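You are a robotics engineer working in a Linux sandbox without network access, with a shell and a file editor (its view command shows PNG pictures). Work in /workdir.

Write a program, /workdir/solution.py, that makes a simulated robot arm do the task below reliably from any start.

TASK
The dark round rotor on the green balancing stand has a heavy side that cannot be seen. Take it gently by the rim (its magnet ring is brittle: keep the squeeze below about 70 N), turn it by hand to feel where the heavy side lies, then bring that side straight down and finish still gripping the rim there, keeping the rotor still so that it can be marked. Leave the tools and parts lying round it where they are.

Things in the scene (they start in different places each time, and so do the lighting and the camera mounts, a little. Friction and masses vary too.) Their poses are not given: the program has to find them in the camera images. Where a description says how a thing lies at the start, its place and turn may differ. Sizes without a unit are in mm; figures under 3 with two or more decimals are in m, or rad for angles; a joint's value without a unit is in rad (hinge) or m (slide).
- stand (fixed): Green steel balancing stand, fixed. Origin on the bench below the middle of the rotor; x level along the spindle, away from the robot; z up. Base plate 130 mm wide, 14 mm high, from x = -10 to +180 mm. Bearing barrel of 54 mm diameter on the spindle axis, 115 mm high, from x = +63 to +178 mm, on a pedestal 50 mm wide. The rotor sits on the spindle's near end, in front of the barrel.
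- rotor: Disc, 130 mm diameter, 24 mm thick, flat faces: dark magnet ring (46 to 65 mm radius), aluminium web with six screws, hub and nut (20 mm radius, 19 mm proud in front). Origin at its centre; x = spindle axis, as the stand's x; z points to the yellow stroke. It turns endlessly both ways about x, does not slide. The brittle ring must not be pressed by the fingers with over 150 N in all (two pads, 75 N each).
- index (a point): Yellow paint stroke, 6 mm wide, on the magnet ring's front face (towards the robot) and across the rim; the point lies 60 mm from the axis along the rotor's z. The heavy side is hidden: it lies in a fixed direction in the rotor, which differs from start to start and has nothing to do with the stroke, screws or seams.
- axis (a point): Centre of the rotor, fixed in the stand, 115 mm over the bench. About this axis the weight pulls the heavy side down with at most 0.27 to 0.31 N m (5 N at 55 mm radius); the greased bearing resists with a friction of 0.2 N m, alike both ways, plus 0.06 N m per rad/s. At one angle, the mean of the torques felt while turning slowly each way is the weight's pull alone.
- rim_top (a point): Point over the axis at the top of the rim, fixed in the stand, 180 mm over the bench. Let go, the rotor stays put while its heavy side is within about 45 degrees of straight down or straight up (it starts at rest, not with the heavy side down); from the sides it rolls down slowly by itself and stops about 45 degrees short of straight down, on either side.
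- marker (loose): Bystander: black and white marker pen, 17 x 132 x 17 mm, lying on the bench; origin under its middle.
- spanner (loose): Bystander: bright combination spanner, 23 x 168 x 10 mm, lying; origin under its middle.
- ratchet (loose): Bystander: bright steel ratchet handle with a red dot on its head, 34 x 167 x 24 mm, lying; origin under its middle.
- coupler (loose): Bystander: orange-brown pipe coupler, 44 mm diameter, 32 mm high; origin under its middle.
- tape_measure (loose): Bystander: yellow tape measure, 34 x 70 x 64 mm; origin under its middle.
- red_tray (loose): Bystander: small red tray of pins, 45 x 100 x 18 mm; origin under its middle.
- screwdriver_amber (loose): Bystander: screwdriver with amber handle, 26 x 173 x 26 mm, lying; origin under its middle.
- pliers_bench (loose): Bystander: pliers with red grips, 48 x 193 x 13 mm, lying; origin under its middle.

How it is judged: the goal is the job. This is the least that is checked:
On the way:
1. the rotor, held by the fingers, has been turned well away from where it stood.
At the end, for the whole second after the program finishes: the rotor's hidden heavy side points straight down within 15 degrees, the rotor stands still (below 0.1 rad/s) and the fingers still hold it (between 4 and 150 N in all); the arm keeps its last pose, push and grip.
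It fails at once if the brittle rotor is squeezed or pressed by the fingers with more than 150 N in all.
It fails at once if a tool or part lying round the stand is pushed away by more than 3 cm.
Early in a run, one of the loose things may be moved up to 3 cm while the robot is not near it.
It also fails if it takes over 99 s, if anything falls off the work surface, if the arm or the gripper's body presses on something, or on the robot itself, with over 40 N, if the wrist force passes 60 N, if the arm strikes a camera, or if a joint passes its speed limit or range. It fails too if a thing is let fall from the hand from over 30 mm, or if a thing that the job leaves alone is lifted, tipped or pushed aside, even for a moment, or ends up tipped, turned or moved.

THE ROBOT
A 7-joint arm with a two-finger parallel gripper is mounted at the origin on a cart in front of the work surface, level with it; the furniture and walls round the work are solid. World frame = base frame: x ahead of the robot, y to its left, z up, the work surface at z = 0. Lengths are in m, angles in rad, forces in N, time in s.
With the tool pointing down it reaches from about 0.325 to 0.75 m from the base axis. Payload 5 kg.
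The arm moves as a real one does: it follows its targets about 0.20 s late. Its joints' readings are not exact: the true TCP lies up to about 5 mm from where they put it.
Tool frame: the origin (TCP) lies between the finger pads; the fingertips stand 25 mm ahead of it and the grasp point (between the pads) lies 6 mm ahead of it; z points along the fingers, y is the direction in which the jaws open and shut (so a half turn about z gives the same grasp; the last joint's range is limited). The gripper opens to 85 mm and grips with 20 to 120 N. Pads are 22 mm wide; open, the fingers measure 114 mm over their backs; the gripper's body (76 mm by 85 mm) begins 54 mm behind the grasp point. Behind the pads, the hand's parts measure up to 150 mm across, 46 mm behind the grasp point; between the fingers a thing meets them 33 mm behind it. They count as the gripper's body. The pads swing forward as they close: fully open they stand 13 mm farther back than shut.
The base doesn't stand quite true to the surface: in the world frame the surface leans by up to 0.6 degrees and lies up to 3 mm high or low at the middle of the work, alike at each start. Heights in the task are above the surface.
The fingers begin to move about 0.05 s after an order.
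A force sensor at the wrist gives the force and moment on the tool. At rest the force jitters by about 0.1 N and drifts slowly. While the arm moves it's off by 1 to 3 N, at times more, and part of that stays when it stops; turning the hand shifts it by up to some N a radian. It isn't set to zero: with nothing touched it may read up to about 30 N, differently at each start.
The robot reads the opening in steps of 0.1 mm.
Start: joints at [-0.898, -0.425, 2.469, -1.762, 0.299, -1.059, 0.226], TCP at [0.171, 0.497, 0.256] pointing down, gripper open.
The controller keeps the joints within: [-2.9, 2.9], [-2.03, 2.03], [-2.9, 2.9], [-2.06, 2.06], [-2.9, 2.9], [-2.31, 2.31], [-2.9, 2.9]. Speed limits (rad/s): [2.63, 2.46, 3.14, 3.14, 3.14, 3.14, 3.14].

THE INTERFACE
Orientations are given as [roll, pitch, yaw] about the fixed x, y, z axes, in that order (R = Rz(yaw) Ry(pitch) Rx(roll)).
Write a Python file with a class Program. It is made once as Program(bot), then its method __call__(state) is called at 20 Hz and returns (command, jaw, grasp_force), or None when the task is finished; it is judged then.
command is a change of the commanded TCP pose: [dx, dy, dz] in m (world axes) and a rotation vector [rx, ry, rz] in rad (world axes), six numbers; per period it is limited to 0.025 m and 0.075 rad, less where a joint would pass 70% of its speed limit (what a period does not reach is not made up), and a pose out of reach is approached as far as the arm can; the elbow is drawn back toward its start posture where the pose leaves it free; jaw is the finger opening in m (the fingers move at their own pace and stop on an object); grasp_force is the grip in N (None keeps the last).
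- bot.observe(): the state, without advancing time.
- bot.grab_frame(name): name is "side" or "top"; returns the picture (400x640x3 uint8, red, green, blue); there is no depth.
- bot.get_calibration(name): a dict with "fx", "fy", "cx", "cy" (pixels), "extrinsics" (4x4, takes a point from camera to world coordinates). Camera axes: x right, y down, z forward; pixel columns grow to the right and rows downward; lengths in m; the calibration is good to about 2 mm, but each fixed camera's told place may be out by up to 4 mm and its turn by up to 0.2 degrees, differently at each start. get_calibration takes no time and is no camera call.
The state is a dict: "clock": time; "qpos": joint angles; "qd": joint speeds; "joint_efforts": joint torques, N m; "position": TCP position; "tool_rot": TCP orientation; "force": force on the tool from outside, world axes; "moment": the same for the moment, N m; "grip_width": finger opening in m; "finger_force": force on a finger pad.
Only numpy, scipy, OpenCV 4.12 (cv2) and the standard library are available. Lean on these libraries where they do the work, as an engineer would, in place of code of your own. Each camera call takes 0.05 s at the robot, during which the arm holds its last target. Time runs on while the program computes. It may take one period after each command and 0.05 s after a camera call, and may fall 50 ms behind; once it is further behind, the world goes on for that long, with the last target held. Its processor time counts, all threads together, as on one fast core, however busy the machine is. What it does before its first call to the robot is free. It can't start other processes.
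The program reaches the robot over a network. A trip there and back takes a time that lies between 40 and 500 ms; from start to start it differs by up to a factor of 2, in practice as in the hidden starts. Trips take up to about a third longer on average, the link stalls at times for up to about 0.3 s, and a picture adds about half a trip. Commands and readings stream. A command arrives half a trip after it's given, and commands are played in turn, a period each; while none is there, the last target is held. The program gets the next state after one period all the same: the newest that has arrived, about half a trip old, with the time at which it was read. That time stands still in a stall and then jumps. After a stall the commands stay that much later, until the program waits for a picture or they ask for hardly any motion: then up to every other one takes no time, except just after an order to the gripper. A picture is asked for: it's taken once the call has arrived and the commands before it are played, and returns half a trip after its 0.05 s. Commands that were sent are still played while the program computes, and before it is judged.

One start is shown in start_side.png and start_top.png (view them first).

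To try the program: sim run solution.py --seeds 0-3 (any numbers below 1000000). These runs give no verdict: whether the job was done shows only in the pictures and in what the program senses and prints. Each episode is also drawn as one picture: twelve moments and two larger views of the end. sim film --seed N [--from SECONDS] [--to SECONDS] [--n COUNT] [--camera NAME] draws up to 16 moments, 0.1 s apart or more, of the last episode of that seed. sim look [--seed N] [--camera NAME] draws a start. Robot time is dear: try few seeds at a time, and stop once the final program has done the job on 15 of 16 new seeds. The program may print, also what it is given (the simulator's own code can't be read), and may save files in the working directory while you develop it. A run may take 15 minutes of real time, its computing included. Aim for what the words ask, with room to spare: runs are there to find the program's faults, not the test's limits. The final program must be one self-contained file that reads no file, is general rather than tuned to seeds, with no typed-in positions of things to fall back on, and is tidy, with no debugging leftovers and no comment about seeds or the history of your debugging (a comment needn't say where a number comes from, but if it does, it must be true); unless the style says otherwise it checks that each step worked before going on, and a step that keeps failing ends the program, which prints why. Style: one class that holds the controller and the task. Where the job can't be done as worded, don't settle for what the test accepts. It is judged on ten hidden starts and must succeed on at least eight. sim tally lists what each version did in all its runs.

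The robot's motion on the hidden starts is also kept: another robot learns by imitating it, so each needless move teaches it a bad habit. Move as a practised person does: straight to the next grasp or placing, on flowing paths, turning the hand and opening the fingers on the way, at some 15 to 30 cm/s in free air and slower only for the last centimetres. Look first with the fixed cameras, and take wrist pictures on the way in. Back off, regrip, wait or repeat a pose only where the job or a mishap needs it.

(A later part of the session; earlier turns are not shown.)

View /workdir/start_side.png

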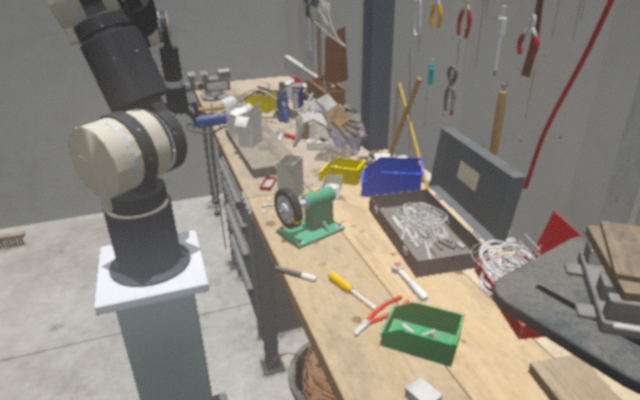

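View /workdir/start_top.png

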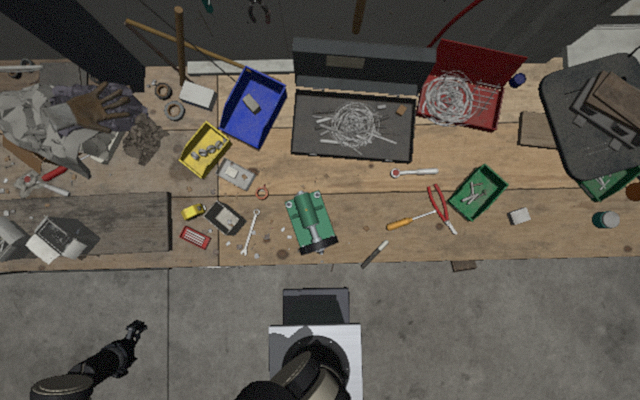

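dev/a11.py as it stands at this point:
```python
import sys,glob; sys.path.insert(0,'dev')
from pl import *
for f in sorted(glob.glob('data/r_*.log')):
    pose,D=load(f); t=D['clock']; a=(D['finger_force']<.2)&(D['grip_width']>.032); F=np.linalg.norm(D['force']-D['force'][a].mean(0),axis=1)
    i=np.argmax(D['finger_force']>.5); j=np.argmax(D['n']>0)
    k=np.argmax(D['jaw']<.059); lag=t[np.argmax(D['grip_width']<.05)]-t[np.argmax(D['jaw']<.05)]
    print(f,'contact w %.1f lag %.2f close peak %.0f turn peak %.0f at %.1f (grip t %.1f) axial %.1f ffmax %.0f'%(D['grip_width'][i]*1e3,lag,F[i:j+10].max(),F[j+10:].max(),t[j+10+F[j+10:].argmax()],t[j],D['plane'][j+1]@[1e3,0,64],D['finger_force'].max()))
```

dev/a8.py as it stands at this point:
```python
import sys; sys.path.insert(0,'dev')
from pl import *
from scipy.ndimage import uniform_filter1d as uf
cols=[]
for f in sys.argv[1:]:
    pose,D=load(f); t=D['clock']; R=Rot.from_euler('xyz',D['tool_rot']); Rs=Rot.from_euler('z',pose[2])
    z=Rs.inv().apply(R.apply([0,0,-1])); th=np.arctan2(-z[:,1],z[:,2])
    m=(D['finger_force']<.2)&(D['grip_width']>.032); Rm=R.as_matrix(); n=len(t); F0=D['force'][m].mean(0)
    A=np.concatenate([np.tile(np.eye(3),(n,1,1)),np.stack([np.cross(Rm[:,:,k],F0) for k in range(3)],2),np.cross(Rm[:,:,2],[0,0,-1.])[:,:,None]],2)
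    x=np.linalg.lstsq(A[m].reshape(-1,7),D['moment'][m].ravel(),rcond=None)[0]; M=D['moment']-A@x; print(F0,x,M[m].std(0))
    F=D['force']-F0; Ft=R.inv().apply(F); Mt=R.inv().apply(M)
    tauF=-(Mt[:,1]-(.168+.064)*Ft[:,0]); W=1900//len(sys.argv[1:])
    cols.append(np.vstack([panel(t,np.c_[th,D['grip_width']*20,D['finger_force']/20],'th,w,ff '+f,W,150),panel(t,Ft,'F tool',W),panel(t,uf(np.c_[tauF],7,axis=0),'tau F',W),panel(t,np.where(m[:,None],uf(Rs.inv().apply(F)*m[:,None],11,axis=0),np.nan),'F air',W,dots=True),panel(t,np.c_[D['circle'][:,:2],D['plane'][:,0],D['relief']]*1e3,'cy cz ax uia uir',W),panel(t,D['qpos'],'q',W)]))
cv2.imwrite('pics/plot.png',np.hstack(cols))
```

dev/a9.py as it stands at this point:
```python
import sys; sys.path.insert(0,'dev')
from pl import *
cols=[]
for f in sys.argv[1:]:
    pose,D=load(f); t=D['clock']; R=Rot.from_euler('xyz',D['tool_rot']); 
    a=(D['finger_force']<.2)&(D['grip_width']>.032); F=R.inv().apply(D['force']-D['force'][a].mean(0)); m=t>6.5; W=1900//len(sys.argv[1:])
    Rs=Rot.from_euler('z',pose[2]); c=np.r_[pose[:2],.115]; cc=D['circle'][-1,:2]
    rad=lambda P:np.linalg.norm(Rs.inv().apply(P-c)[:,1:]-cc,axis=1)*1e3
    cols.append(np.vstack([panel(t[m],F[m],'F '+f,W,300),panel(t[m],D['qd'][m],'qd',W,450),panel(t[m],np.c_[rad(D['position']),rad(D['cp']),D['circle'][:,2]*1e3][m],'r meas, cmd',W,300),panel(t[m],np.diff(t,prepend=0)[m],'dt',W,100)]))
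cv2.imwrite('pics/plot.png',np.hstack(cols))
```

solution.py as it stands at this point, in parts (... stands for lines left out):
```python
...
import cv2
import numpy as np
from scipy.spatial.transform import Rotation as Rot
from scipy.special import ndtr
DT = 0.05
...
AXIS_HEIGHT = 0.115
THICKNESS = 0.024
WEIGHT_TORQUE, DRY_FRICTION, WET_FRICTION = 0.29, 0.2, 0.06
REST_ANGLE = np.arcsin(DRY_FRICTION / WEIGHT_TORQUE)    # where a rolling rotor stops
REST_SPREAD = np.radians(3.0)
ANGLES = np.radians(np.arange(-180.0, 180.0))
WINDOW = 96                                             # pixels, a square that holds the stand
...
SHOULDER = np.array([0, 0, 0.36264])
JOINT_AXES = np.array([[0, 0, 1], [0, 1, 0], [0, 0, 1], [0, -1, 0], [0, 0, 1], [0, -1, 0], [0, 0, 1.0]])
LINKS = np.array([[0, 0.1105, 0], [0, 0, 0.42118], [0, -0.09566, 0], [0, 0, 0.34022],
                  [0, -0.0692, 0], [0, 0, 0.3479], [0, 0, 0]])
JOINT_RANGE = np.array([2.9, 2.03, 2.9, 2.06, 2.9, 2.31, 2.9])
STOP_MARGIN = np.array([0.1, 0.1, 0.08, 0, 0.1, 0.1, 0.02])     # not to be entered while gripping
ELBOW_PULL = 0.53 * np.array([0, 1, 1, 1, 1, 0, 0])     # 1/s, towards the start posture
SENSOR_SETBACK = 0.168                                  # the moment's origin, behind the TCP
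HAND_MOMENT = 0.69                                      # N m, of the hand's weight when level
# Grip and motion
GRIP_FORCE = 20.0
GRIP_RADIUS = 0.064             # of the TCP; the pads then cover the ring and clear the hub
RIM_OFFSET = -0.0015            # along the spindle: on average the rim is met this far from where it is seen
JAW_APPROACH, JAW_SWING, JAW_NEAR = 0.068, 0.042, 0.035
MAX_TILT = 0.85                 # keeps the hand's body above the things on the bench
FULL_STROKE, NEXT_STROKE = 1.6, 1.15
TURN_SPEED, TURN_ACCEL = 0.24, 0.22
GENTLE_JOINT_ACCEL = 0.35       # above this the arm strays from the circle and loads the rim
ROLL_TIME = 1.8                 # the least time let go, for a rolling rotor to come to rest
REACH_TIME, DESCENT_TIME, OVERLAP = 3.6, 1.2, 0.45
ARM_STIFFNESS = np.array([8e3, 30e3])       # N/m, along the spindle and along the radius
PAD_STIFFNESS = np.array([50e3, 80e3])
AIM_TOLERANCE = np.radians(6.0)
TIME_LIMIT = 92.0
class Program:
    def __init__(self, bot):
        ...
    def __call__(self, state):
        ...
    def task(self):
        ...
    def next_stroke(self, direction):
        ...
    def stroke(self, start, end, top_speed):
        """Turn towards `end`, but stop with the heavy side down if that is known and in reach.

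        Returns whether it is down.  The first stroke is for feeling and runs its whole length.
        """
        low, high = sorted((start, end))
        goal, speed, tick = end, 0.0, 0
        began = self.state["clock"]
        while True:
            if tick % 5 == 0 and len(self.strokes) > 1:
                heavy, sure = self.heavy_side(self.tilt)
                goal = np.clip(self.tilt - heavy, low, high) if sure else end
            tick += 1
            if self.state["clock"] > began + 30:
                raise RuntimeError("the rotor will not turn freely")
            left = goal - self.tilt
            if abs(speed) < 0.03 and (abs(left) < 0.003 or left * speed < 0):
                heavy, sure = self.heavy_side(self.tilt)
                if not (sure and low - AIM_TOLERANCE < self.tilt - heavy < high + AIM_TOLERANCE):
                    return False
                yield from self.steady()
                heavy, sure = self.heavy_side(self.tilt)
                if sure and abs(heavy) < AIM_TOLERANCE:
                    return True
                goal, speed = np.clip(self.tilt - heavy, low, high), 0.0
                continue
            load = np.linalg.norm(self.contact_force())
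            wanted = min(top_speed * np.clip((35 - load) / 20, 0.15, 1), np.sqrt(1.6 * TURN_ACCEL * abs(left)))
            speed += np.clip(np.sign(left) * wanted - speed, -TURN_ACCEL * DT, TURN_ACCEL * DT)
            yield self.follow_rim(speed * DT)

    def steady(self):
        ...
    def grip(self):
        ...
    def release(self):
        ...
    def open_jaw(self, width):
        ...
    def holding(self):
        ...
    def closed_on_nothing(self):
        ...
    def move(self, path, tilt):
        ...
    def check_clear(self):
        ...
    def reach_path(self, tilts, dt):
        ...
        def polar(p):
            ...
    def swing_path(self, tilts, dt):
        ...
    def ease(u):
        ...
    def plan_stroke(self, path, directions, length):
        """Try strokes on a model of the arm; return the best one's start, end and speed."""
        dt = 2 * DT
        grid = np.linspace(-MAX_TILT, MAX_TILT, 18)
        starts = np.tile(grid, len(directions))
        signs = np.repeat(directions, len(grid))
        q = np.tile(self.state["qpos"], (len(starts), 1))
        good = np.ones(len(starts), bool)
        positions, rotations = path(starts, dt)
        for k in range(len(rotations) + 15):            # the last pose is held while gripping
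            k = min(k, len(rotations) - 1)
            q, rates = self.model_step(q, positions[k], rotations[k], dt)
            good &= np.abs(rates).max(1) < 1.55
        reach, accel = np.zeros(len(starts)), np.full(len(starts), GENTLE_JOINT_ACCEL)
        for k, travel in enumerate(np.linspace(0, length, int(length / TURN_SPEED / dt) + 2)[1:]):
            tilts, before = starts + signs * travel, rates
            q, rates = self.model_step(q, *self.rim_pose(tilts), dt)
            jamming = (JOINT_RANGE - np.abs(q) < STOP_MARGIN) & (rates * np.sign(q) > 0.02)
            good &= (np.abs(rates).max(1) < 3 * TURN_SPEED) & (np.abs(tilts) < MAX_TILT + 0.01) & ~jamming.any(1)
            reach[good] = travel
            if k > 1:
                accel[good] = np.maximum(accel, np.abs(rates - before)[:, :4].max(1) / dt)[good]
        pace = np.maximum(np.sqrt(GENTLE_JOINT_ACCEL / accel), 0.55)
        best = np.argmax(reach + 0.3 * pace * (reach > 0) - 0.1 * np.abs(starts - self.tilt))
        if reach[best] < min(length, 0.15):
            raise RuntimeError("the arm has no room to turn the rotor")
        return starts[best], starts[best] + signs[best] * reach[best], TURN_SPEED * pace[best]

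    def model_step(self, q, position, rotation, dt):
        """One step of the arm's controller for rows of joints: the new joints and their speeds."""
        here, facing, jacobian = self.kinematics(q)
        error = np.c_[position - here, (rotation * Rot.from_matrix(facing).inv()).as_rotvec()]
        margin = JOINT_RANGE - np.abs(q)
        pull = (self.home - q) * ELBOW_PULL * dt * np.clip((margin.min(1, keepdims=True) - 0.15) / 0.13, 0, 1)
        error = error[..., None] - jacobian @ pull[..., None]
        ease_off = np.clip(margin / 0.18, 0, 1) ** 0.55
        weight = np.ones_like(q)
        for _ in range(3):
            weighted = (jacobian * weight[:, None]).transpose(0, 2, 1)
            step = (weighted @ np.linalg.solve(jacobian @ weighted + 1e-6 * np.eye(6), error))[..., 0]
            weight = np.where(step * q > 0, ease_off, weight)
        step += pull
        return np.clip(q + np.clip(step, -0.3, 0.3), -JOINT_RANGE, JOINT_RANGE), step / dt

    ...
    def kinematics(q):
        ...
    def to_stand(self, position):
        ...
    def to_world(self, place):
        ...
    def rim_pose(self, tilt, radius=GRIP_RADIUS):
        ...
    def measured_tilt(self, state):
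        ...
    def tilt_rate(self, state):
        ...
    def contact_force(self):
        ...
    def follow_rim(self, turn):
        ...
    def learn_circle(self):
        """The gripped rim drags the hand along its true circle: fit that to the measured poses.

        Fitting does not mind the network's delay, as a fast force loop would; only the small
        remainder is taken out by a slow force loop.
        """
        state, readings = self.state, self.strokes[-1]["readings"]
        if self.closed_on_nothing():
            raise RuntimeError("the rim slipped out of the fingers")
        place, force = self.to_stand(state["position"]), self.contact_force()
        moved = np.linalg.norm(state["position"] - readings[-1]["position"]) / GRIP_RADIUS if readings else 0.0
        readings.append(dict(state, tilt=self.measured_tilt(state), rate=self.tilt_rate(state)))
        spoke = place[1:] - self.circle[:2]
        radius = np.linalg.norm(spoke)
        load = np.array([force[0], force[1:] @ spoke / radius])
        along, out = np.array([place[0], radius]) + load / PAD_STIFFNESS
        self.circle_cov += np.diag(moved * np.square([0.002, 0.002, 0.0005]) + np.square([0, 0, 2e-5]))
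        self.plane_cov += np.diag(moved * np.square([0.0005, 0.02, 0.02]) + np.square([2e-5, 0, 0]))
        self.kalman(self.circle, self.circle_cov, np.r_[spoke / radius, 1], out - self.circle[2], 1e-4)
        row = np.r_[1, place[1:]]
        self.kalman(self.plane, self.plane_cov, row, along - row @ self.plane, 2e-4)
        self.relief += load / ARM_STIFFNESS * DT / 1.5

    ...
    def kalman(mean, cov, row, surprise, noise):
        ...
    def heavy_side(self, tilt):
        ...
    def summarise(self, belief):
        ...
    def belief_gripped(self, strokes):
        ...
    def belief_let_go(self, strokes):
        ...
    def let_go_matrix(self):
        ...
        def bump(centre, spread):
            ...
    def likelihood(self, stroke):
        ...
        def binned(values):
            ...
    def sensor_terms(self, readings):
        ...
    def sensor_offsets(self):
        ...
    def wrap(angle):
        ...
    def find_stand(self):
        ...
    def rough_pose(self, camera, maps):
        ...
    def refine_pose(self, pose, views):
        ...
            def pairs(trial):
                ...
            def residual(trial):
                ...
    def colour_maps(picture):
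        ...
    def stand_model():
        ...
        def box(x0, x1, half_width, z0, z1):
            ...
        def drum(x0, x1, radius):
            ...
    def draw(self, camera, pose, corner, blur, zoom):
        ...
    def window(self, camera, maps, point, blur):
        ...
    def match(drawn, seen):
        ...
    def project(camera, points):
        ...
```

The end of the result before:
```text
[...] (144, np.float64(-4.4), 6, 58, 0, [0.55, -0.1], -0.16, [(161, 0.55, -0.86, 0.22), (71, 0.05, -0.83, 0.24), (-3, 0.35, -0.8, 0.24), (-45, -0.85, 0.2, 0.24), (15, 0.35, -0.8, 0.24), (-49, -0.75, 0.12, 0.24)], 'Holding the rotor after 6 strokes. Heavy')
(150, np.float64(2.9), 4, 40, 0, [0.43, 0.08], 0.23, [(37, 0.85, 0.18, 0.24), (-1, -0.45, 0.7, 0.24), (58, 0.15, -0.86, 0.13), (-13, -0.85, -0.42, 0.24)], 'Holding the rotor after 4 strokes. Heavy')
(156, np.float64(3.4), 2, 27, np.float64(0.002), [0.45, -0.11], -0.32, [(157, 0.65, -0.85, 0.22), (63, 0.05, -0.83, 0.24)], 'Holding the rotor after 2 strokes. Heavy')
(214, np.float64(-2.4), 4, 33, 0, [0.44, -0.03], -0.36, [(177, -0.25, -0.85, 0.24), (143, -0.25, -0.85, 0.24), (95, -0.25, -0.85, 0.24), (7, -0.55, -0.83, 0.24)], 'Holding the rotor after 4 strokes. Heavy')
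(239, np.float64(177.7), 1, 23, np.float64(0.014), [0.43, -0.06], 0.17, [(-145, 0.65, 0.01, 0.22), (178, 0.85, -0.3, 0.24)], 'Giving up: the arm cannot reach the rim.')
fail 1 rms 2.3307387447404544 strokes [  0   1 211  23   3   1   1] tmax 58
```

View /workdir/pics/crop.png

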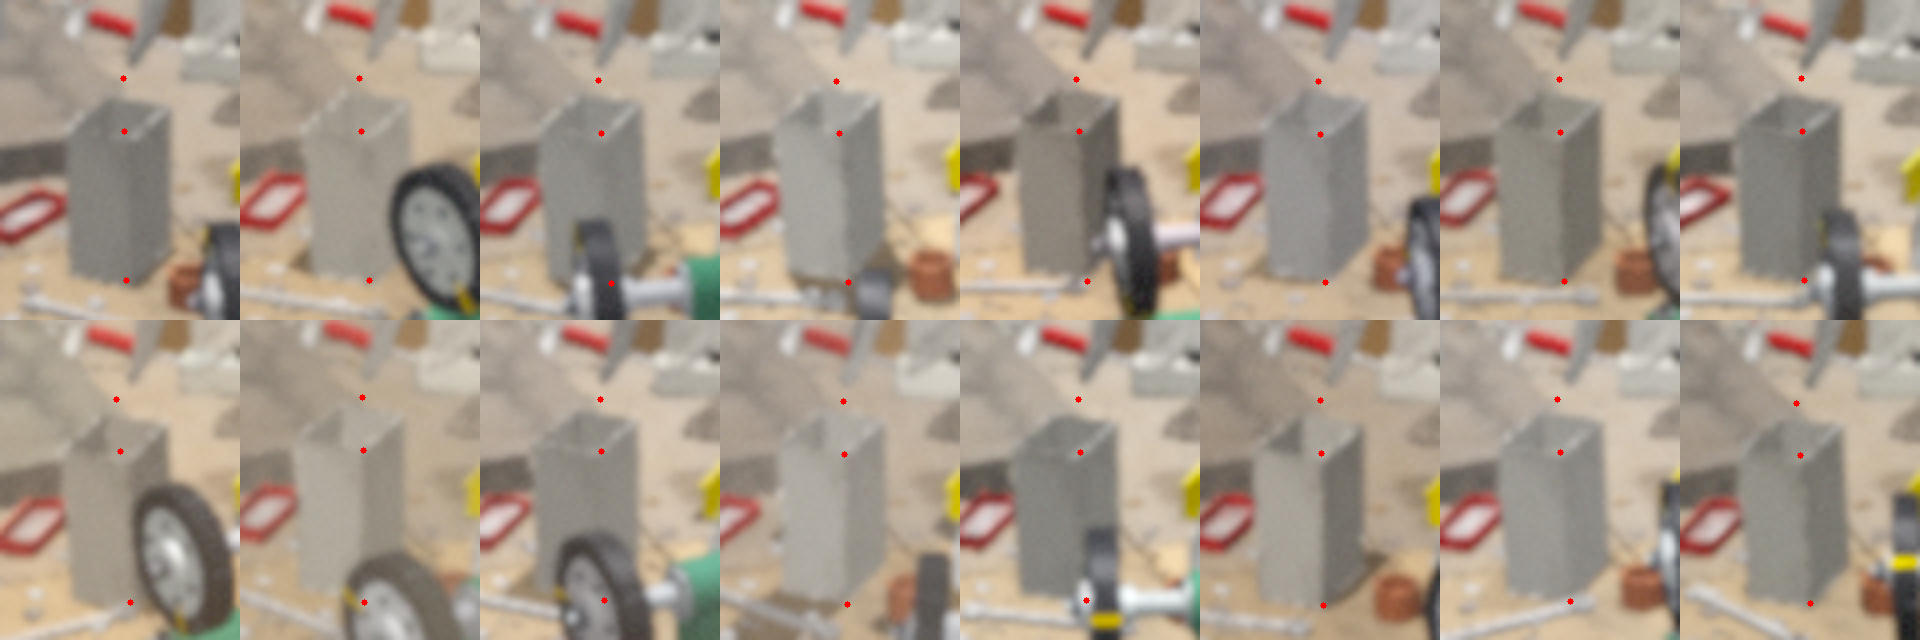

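```bash
cd /workdir; python3 - <<'E'
s=open('solution.py').read()
a="        reach, accel = np.zeros(len(starts))"
assert s.count(a)==1
s=s.replace(a,"        good &= (JOINT_RANGE - np.abs(q))[:, 4:].min(1) > 0.08      # the wrist is clear of its stops\n"+a)
open('solution.py','w').write(s)
E
OMP_NUM_THREADS=1 python3 dev/mock.py 300 0.25 | cut -c1-260
```

```text
(34, np.float64(1.8), 4, 30, np.float64(0.001), [0.43, 0.06], -0.21, [(179, -0.85, -0.25, 0.24), (-147, -0.85, -0.25, 0.24), (-101, -0.85, -0.23, 0.24), (-7, -0.55, -0.28, 0.24)], 'Holding the rotor after 4 strokes. Heavy')
(56, np.float64(1.9), 4, 38, 0, [0.54, -0.11], 0.38, [(-176, 0.45, -0.51, 0.19), (124, 0.55, -0.6, 0.13), (-24, -0.55, 0.0, 0.24), (8, 0.55, -0.6, 0.13)], 'Holding the rotor after 4 strokes. Heavy')
(103, np.float64(-2.3), 2, 24, np.float64(0.001), [0.48, -0.07], -0.25, [(-151, 0.75, -0.85, 0.2), (107, 0.05, -0.83, 0.24)], 'Holding the rotor after 2 strokes. Heavy')
(130, np.float64(-1.5), 2, 25, np.float64(0.001), [0.5, -0.09], -0.16, [(30, 0.65, -0.85, 0.19), (-52, -0.85, 0.03, 0.24)], 'Holding the rotor after 2 strokes. Heavy')
(144, np.float64(-3.2), 4, 44, 0, [0.55, -0.1], -0.16, [(161, 0.55, -0.86, 0.22), (71, 0.05, -0.83, 0.24), (-4, 0.35, -0.8, 0.24), (-62, -0.85, 0.18, 0.24)], 'Holding the rotor after 4 strokes. Heavy')
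(150, np.float64(2.7), 4, 40, 0, [0.43, 0.08], 0.23, [(37, 0.85, 0.18, 0.24), (-1, -0.45, 0.7, 0.24), (58, 0.15, -0.86, 0.13), (-13, -0.85, -0.43, 0.24)], 'Holding the rotor after 4 strokes. Heavy')
(156, np.float64(3.4), 2, 27, np.float64(0.002), [0.45, -0.11], -0.32, [(157, 0.65, -0.85, 0.22), (63, 0.05, -0.83, 0.24)], 'Holding the rotor after 2 strokes. Heavy')
(168, np.float64(41.4), 2, 37, np.float64(0.008), [0.47, -0.1], 0.25, [(-172, 0.55, -0.24, 0.13), (143, 0.45, -0.65, 0.13), (67, -0.65, -0.84, 0.24)], 'Giving up: the arm cannot reach the rim.')
(184, np.float64(-1.4), 4, 40, 0, [0.43, 0.01], 0.3, [(-155, 0.85, -0.06, 0.24), (153, 0.85, -0.3, 0.13), (74, -0.05, -0.53, 0.13), (15, -0.05, -0.45, 0.24)], 'Holding the rotor after 4 strokes. Heavy')
(214, np.float64(-2.4), 4, 33, 0, [0.44, -0.03], -0.36, [(177, -0.25, -0.85, 0.24), (143, -0.25, -0.85, 0.24), (95, -0.25, -0.85, 0.24), (7, -0.55, -0.83, 0.24)], 'Holding the rotor after 4 strokes. Heavy')
(242, np.float64(7.0), 6, 43, 0, [0.44, 0.06], -0.07, [(-161, -0.35, -0.85, 0.24), (170, -0.35, -0.85, 0.24), (141, -0.35, -0.85, 0.24), (104, -0.35, -0.85, 0.24), (18, -0.35, -0.85, 0.24), (-11, -0.85, -0.44, 0.24)], 'Holding the rotor after 6 strokes. Heavy'
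(250, np.float64(-3.0), 5, 45, np.float64(0.001), [0.46, 0.02], -0.34, [(-41, -0.85, -0.06, 0.24), (4, 0.35, -0.8, 0.24), (-56, -0.85, 0.03, 0.24), (5, 0.25, -0.85, 0.24), (-54, -0.85, 0.02, 0.24)], 'Holding the rotor after 5 strokes. Heavy')
(279, np.float64(-6.7), 3, 25, np.float64(0.001), [0.44, 0.06], -0.32, [(151, -0.85, -0.18, 0.24), (-170, -0.85, -0.18, 0.24), (-131, -0.85, -0.16, 0.24)], 'Holding the rotor after 3 strokes. Heavy')
fail 1 rms 2.334236964696999 strokes [  0   0 270  22   6   1   1] tmax 45
```

```bash
cd /workdir; sim run solution.py --seeds 100-107
```

```text
seed 100: ran (24.82 s, 0.1 s of it while the program computed)
  peaks (forces smoothed over 0.04 s; joint_speed as a share of its limit): {'wrist_N': 20.19, 'joint_speed': 0.43}
  printed:
    Holding the rotor after 2 strokes. Heavy side from straight down: -0.1 degrees (-7 by the last stroke's feel alone).
seed 101: ran (25.16 s, 0.17 s of it while the program computed)
  peaks (forces smoothed over 0.04 s; joint_speed as a share of its limit): {'wrist_N': 32.66, 'joint_speed': 0.38}
  printed:
    Holding the rotor after 2 strokes. Heavy side from straight down: -0.2 degrees (-1 by the last stroke's feel alone).
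seed 102: ran (33.72 s, 0.12 s of it while the program computed)
  peaks (forces smoothed over 0.04 s; joint_speed as a share of its limit): {'wrist_N': 24.76, 'joint_speed': 0.35}
  printed:
    Holding the rotor after 3 strokes. Heavy side from straight down: -0.1 degrees (-6 by the last stroke's feel alone).
seed 103: ran (32.45 s, 0.13 s of it while the program computed)
  peaks (forces smoothed over 0.04 s; joint_speed as a share of its limit): {'wrist_N': 55.13, 'joint_speed': 0.4}
  printed:
    Holding the rotor after 3 strokes. Heavy side from straight down: -0.1 degrees (-4 by the last stroke's feel alone).
seed 104: ran (24.88 s, 0.07 s of it while the program computed)
  peaks (forces smoothed over 0.04 s; joint_speed as a share of its limit): {'wrist_N': 20.34, 'joint_speed': 0.42}
  printed:
    Holding the rotor after 2 strokes. Heavy side from straight down: -0.1 degrees (+3 by the last stroke's feel alone).
seed 105: ran (25.23 s, 0.05 s of it while the program computed)
  peaks (forces smoothed over 0.04 s; joint_speed as a share of its limit): {'wrist_N': 21.07, 'joint_speed': 0.4}
  printed:
    Holding the rotor after 2 strokes. Heavy side from straight down: -0.1 degrees (-11 by the last stroke's feel alone).
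seed 106: ran (33.85 s, 0.08 s of it while the program computed)
  peaks (forces smoothed over 0.04 s; joint_speed as a share of its limit): {'wrist_N': 27.74, 'joint_speed': 0.35}
  printed:
    Holding the rotor after 3 strokes. Heavy side from straight down: -0.0 degrees (+7 by the last stroke's feel alone).
seed 107: ran (24.43 s, 0.09 s of it while the program computed)
  peaks (forces smoothed over 0.04 s; joint_speed as a share of its limit): {'wrist_N': 27.73, 'joint_speed': 0.37}
  printed:
    Holding the rotor after 2 strokes. Heavy side from straight down: +0.0 degrees (-7 by the last stroke's feel alone).
seed 100 drawn, picture: /workdir/pics/film_41_100.png
seed 101 drawn, picture: /workdir/pics/film_41_101.png
seed 102 drawn, picture: /workdir/pics/film_41_102.png
seed 103 drawn, picture: /workdir/pics/film_41_103.png
seed 104 drawn, picture: /workdir/pics/film_41_104.png
seed 105 drawn, picture: /workdir/pics/film_41_105.png
seed 106 drawn, picture: /workdir/pics/film_41_106.png
seed 107 drawn, picture: /workdir/pics/film_41_107.png
8 run
```

```bash
cd /workdir; mv data/r_* old/; cat solution.py dev/logger.py > dev/logged.py; sim run dev/logged.py --seeds 102-103; python3 dev/a11.py; python3 dev/a8.py data/r_*.log; cp pics/plot.png pics/plot2.png; python3 dev/a9.py data/r_*.log
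```

View /workdir/pics/plot.png

View /workdir/pics/plot2.png

```text
seed 102: ran (33.72 s, 0.12 s of it while the program computed)
  peaks (forces smoothed over 0.04 s; joint_speed as a share of its limit): {'wrist_N': 24.76, 'joint_speed': 0.35}
  printed:
    t=0.0 stand [ 0.575 -0.105  0.115] 12 | want [-1  1] 1.60 plan 0.35..-0.84 w 0.24
    t=13.5 grip -152 sd 11 -> rel 139 -> rest 44 False | want [-1.] 1.15 plan 0.35..-0.80 w 0.24
    t=23.9 grip 146 sd 6 -> rel 80 -> rest 44 True | want [-1.] 0.88 plan 0.05..-0.83 w 0.24
    Holding the rotor after 3 strokes. Heavy side from straight down: -0.1 degrees (-6 by the last stroke's feel alone).
      circle [ 3.8 -0.9 64.4] axial -3.9
      feel alone at grip -146 sd 11 turned -68
      feel alone at grip 148 sd 17 turned -66
      feel alone at grip 37 sd 14 turned -43
seed 103: ran (32.45 s, 0.13 s of it while the program computed)
  peaks (forces smoothed over 0.04 s; joint_speed as a share of its limit): {'wrist_N': 55.13, 'joint_speed': 0.4}
  printed:
    t=0.0 stand [ 0.446 -0.101  0.115] 17 | want [-1  1] 1.60 plan 0.55..-0.07 w 0.17
    t=12.7 grip -153 sd 12 -> rel 171 -> rest 171 False | want [-1.] 1.15 plan 0.65..-0.21 w 0.21
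    t=22.1 grip 171 sd 9 -> rel 121 -> rest 44 True | want [-1.] 0.88 plan 0.65..-0.23 w 0.24
    Holding the rotor after 3 strokes. Heavy side from straight down: -0.1 degrees (-4 by the last stroke's feel alone).
      circle [-8.2 -4.2 63.5] axial -2.2
      feel alone at grip -148 sd 20 turned -36
      feel alone at grip 170 sd 31 turned -50
      feel alone at grip 39 sd 12 turned -43
seed 102 drawn, picture: /workdir/pics/film_43_102.png
seed 103 drawn, picture: /workdir/pics/film_43_103.png
2 run
data/r_446_-101.log contact w 25.0 lag 0.35 close peak 23 turn peak 56 at 12.6 (grip t 7.0) axial -2.0 ffmax 35
data/r_575_-105.log contact w 30.1 lag 0.30 close peak 23 turn peak 23 at 29.0 (grip t 6.8) axial -4.3 ffmax 25
[ 4.394 -0.09  22.939] [ 0.014 -0.017 -0.001  0.013  0.029  0.037  0.669] [0.013 0.015 0.011]
[ 19.398 -14.623  -2.941] [ 0.003 -0.     0.004  0.005 -0.001  0.003  0.7  ] [0.014 0.011 0.009]
```

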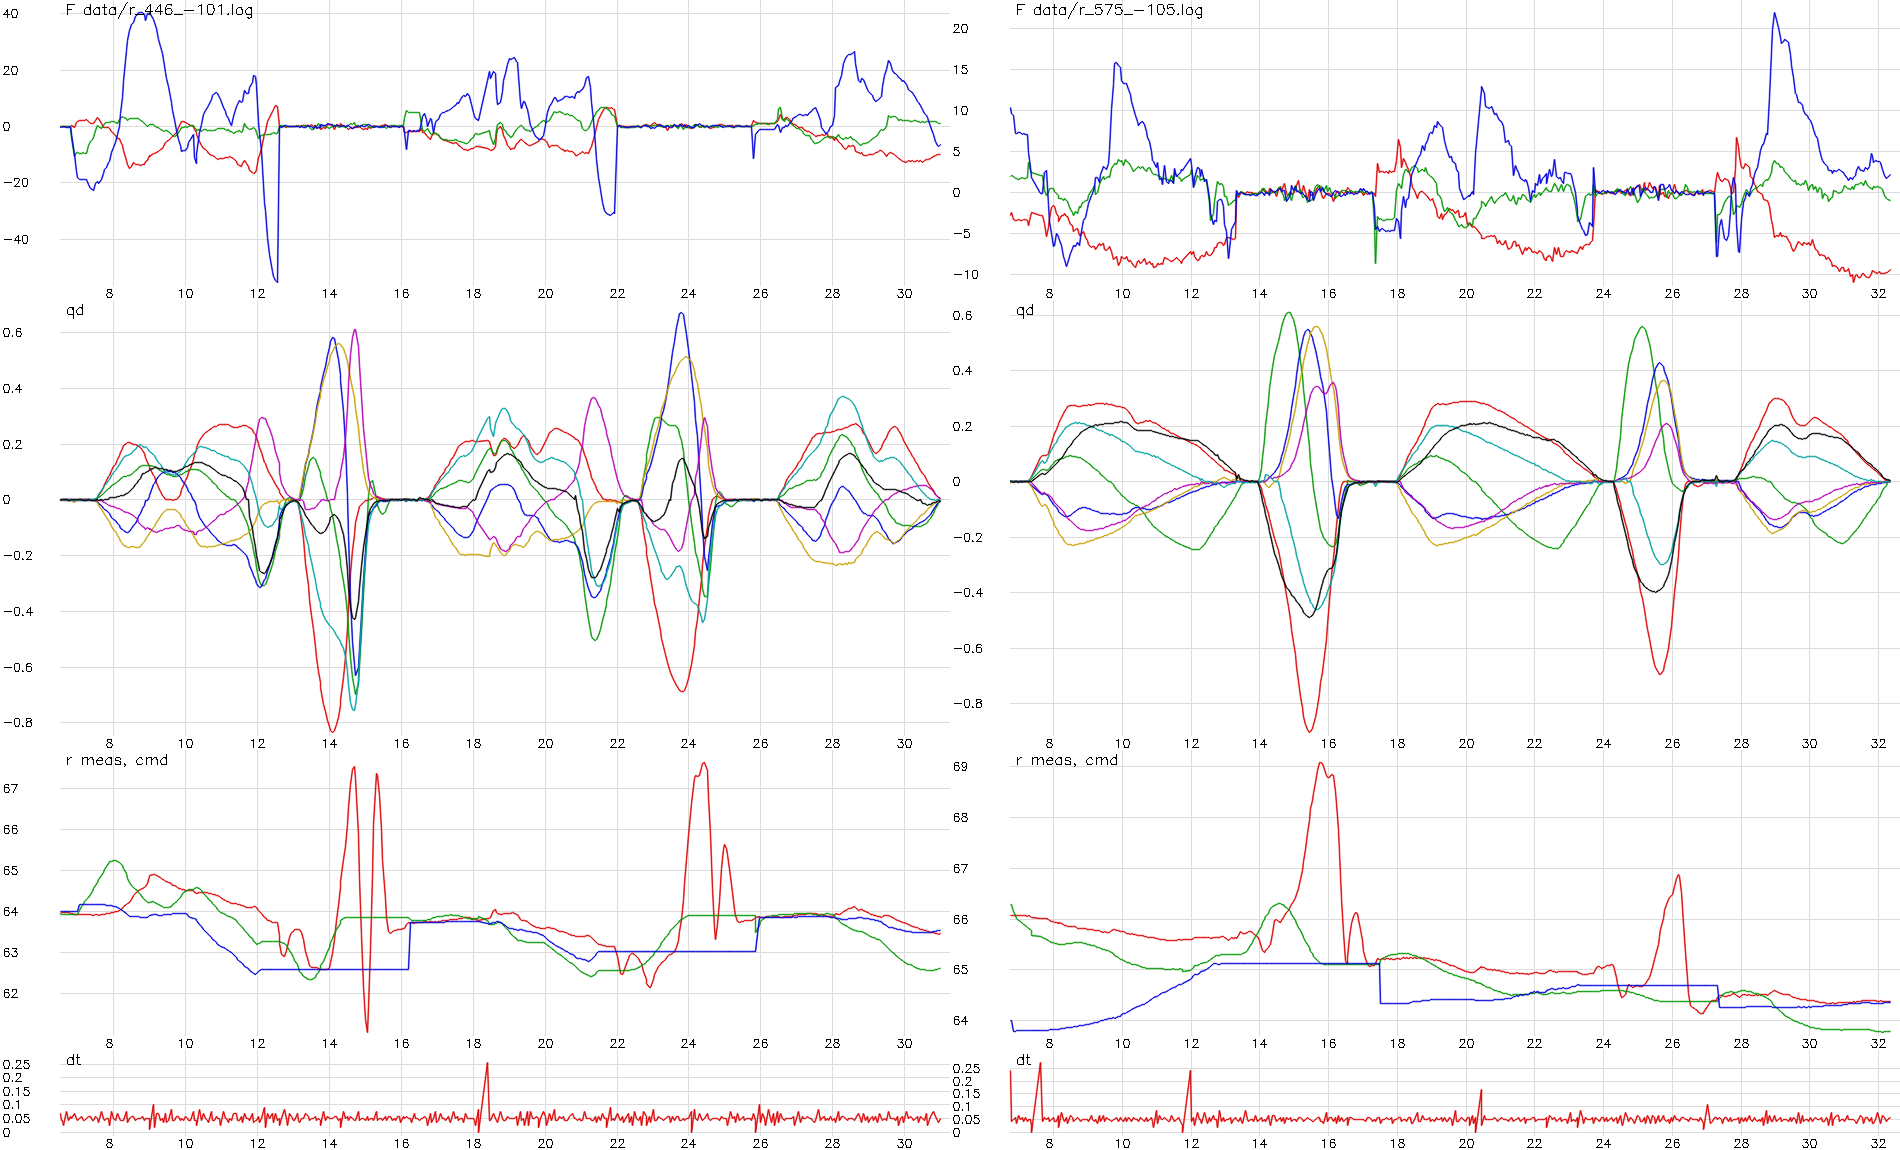

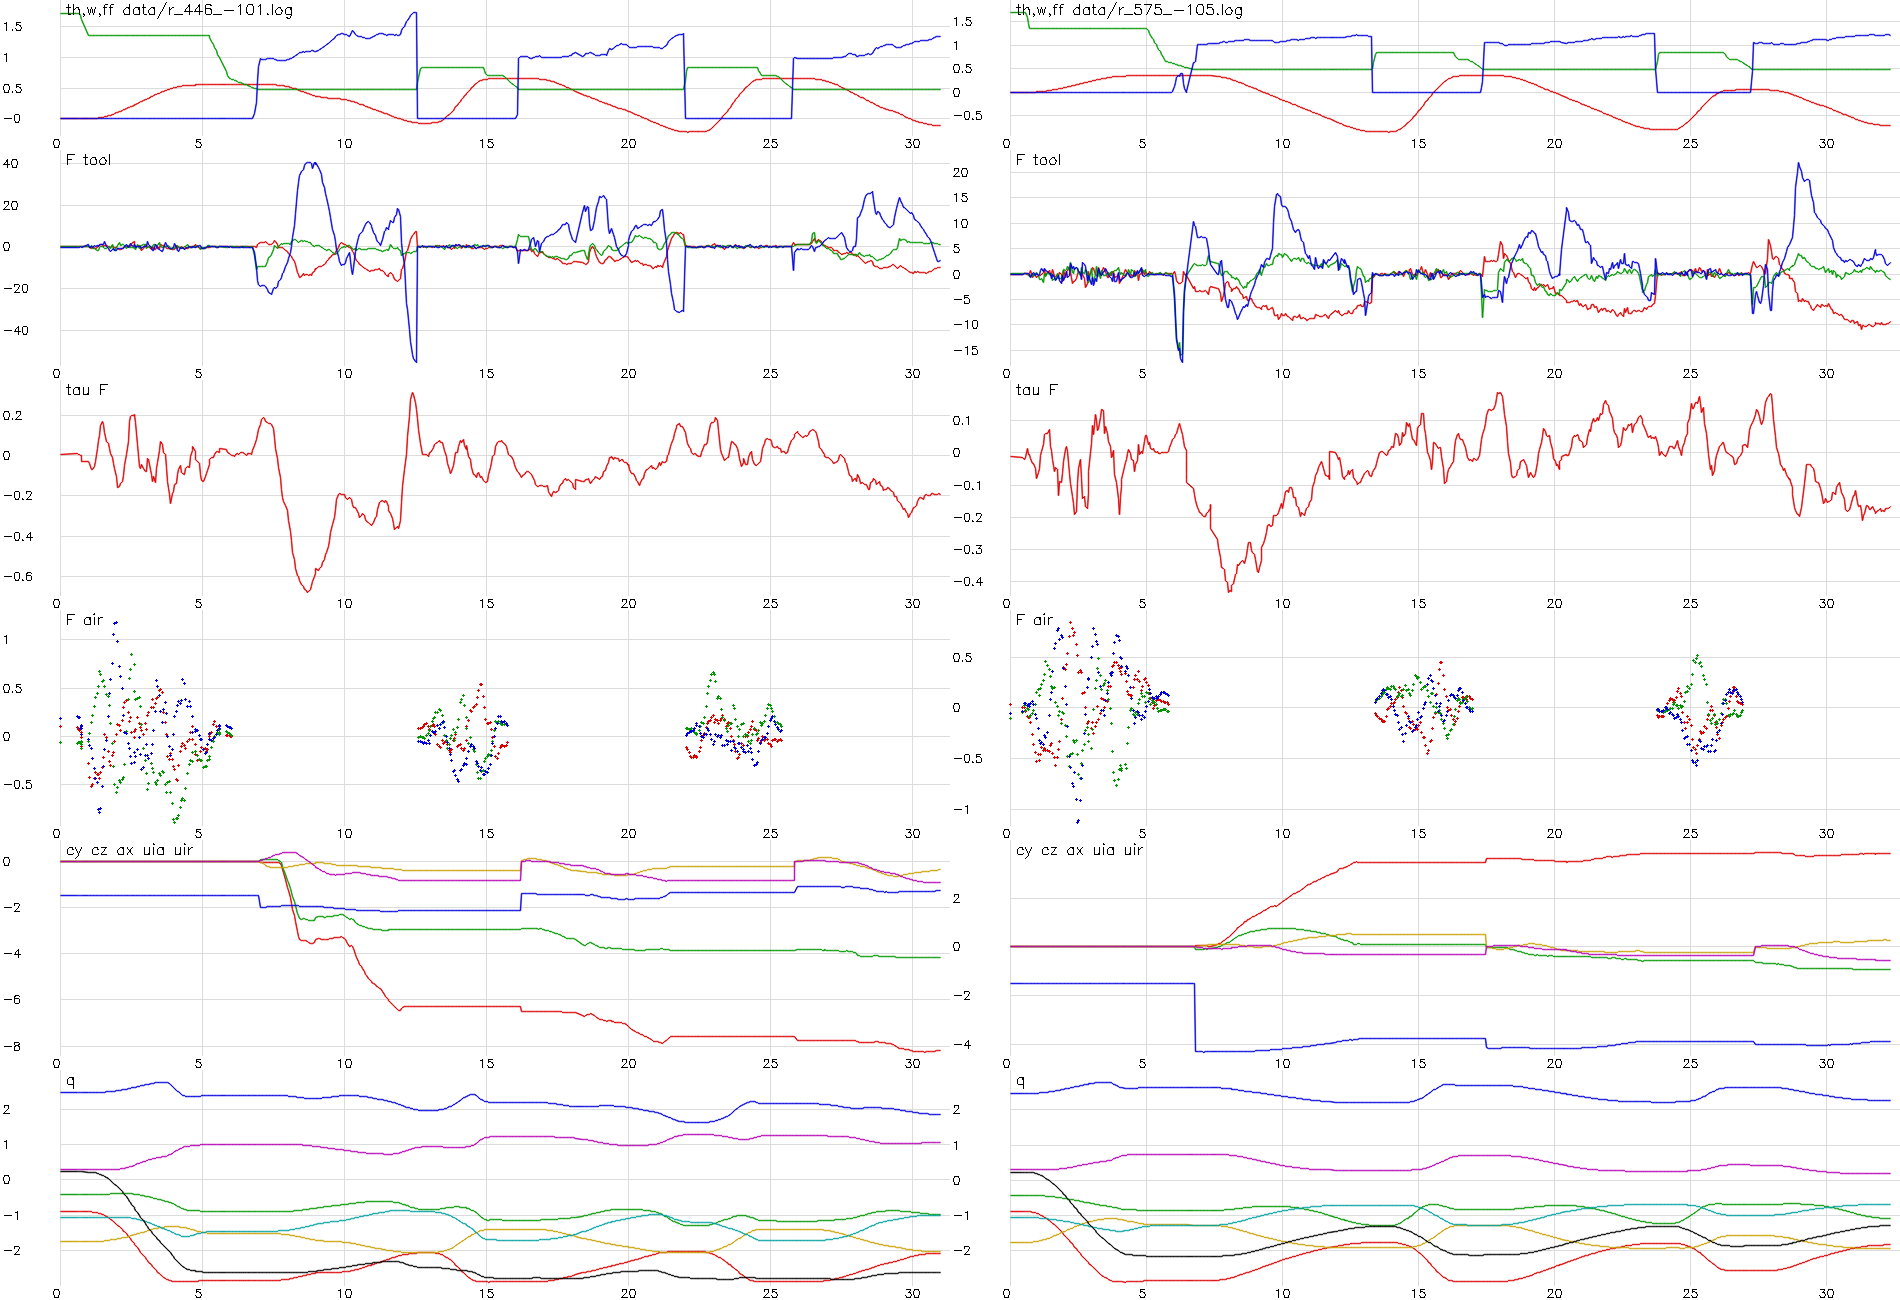

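```bash
cd /workdir; python3 - <<'E'
s=open('solution.py').read()
def rep(a,b):
    global s
    assert s.count(a)==1,a
    s=s.replace(a,b)
rep('''        reach, accel = np.zeros(len(starts)), np.full(len(starts), GENTLE_JOINT_ACCEL)
''','''        reach, pace = np.zeros(len(starts)), np.zeros(len(starts))
        accel = np.full(len(starts), GENTLE_JOINT_ACCEL)
''')
rep('''            jamming = (JOINT_RANGE - np.abs(q) < STOP_MARGIN) & (rates * np.sign(q) > 0.02)
''','''            margin = JOINT_RANGE - np.abs(q)
            jamming = (margin < STOP_MARGIN) & (rates * np.sign(q) > 0.02)
''')
rep('''            reach[good] = travel
            if k > 1:
                accel[good] = np.maximum(accel, np.abs(rates - before)[:, :4].max(1) / dt)[good]
        pace = np.maximum(np.sqrt(GENTLE_JOINT_ACCEL / accel), 0.55)
        best = np.argmax(reach + 0.3 * pace * (reach > 0) - 0.1 * np.abs(starts - self.tilt))
''','''            if k > 1:
                accel = np.maximum(accel, np.abs(rates - before)[:, :4].max(1) / dt)
            # The elbow swings out when it meets its stop: a stroke must not end in that swing.
            may_end = good & (margin[:, 3] > 0.04) & (np.abs(rates[:, :4]).max(1) < 1.7 * TURN_SPEED)
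            reach[may_end] = travel
            pace[may_end] = np.maximum(np.sqrt(GENTLE_JOINT_ACCEL / accel[may_end]), 0.5)
        best = np.argmax(reach + 0.3 * pace - 0.1 * np.abs(starts - self.tilt))
''')
rep("TURN_SPEED, TURN_ACCEL = 0.24, 0.22","TURN_SPEED, RAMP_TIME = 0.24, 1.1")
rep('''        began = self.state["clock"]
''','''        began, accel = self.state["clock"], top_speed / RAMP_TIME
''')
rep('''np.sqrt(1.6 * TURN_ACCEL * abs(left)))
            speed += np.clip(np.sign(left) * wanted - speed, -TURN_ACCEL * DT, TURN_ACCEL * DT)
''','''np.sqrt(1.6 * accel * abs(left)))
            if len(self.strokes) == 1:                  # ease in while the circle's centre is learnt
                wanted = min(wanted, 0.06 + 0.7 * abs(self.tilt - start))
            speed += np.clip(np.sign(left) * wanted - speed, -accel * DT, accel * DT)
''')
rep('''        self.relief += load / ARM_STIFFNESS * DT / 1.5
''','''        if state["clock"] > readings[0]["clock"] + 0.8:     # the load of closing is the fit's to remove
            self.relief += load / ARM_STIFFNESS * DT / 1.5
''')
open('solution.py','w').write(s)
E
OMP_NUM_THREADS=1 python3 dev/mock.py 300 0.25 | cut -c1-260; mv data/r_* old/; cat solution.py dev/logger.py > dev/logged.py; sim run dev/logged.py --seeds 103-103;  sim run dev/logged.py --seeds 0-0; python3 dev/a11.py; python3 dev/a9.py data/r_*.log
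```

View /workdir/pics/plot.png

```text
(34, np.float64(-0.2), 4, 33, 0, [0.43, 0.06], -0.21, [(179, -0.35, -0.85, 0.24), (150, -0.35, -0.85, 0.24), (113, -0.35, -0.85, 0.24), (14, -0.35, -0.85, 0.24)], 'Holding the rotor after 4 strokes. Heavy')
(103, np.float64(-2.0), 2, 24, np.float64(0.001), [0.48, -0.07], -0.25, [(-151, 0.75, -0.85, 0.2), (107, 0.05, -0.83, 0.24)], 'Holding the rotor after 2 strokes. Heavy')
(130, np.float64(-1.6), 2, 25, np.float64(0.001), [0.5, -0.09], -0.16, [(30, 0.65, -0.85, 0.19), (-52, -0.85, 0.03, 0.24)], 'Holding the rotor after 2 strokes. Heavy')
(144, np.float64(-3.2), 4, 42, 0, [0.55, -0.1], -0.16, [(161, 0.55, -0.86, 0.22), (71, 0.05, -0.83, 0.24), (-4, 0.35, -0.8, 0.24), (-62, -0.75, 0.13, 0.24)], 'Holding the rotor after 4 strokes. Heavy')
(156, np.float64(3.0), 2, 27, np.float64(0.002), [0.45, -0.11], -0.32, [(157, 0.65, -0.85, 0.22), (63, 0.05, -0.83, 0.24)], 'Holding the rotor after 2 strokes. Heavy')
(195, np.float64(1.9), 4, 30, 0, [0.44, -0.09], 0.23, [(-170, 0.55, 0.1, 0.24), (164, 0.65, 0.05, 0.22), (126, 0.65, 0.05, 0.22), (11, 0.45, 0.17, 0.24)], 'Holding the rotor after 4 strokes. Heavy')
(214, np.float64(-1.9), 4, 33, 0, [0.44, -0.03], -0.36, [(177, -0.25, -0.85, 0.24), (143, -0.25, -0.85, 0.24), (95, -0.25, -0.85, 0.24), (7, -0.55, -0.82, 0.24)], 'Holding the rotor after 4 strokes. Heavy')
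(239, np.float64(4.7), 4, 34, 0, [0.43, -0.06], 0.17, [(-145, 0.65, 0.12, 0.24), (-175, 0.75, 0.06, 0.24), (145, 0.75, 0.06, 0.24), (93, 0.75, 0.06, 0.24)], 'Holding the rotor after 4 strokes. Heavy')
(242, np.float64(4.3), 5, 37, 0, [0.44, 0.06], -0.07, [(-161, -0.35, -0.85, 0.24), (170, -0.35, -0.85, 0.24), (141, -0.35, -0.85, 0.24), (104, -0.35, -0.85, 0.24), (18, -0.45, -0.82, 0.24)], 'Holding the rotor after 5 strokes. Heavy')
(289, np.float64(3.1), 4, 44, 0, [0.56, -0.09], -0.16, [(-144, 0.55, -0.86, 0.22), (136, 0.35, -0.8, 0.24), (62, -0.85, 0.18, 0.24), (95, 0.15, -0.73, 0.24)], 'Holding the rotor after 4 strokes. Heavy')
fail 0 rms 2.3172756993216552 strokes [  0   0 265  28   6   1] tmax 44
seed 103: ran (30.1 s, 0.13 s of it while the program computed)
  peaks (forces smoothed over 0.04 s; joint_speed as a share of its limit): {'wrist_N': 27.82, 'joint_speed': 0.4}
  printed:
    t=0.0 stand [ 0.446 -0.101  0.115] 17 | want [-1  1] 1.60 plan 0.55..0.02 w 0.24
    t=11.4 grip -151 sd 29 -> rel 179 -> rest 179 False | want [-1.] 1.15 plan 0.65..-0.09 w 0.24
    t=19.8 grip 178 sd 8 -> rel 135 -> rest 44 False | want [-1.] 1.15 plan 0.65..-0.12 w 0.24
    Holding the rotor after 3 strokes. Heavy side from straight down: -0.1 degrees (+6 by the last stroke's feel alone).
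      circle [-8.1 -4.4 63.4] axial -2.2
      feel alone at grip -152 sd 30 turned -30
      feel alone at grip 177 sd 15 turned -42
      feel alone at grip 50 sd 14 turned -44
seed 103 drawn, picture: /workdir/pics/film_44_103.png
1 run
seed 0: ran (36.33 s)
  peaks (forces smoothed over 0.04 s; joint_speed as a share of its limit): {'wrist_N': 24.17, 'joint_speed': 0.2}
  printed:
    t=0.0 stand [ 0.437 -0.006  0.115] -9 | want [-1  1] 1.60 plan -0.55..-0.84 w 0.24
    t=9.7 grip 172 sd 43 -> rel 156 -> rest 155 False | want [-1.] 1.15 plan -0.45..-0.86 w 0.24
    t=15.6 grip 162 sd 16 -> rel 139 -> rest 44 False | want [-1.] 1.15 plan -0.45..-0.86 w 0.24
    t=21.7 grip 146 sd 30 -> rel 123 -> rest 44 False | want [-1.] 1.15 plan -0.45..-0.86 w 0.24
    t=28.1 grip 43 sd 12 -> rel 20 -> rest 20 True | want [-1.] 0.47 plan -0.45..-0.85 w 0.24
    Holding the rotor after 5 strokes. Heavy side from straight down: -3.3 degrees (-14 by the last stroke's feel alone).
      circle [ 0.2 -0.2 64.2] axial -2.1
      feel alone at grip 15 sd 96 turned -16
      feel alone at grip 173 sd 43 turned -23
      feel alone at grip 150 sd 51 turned -23
      feel alone at grip 171 sd 82 turned -23
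      feel alone at grip 8 sd 50 turned -22
seed 0 drawn, picture: /workdir/pics/film_45_0.png
1 run
data/r_437_-6.log contact w 24.3 lag 0.15 close peak 8 turn peak 24 at 12.5 (grip t 6.6) axial -1.3 ffmax 22
data/r_446_-101.log contact w 25.0 lag 0.35 close peak 23 turn peak 29 at 17.4 (grip t 7.0) axial -2.0 ffmax 27
```

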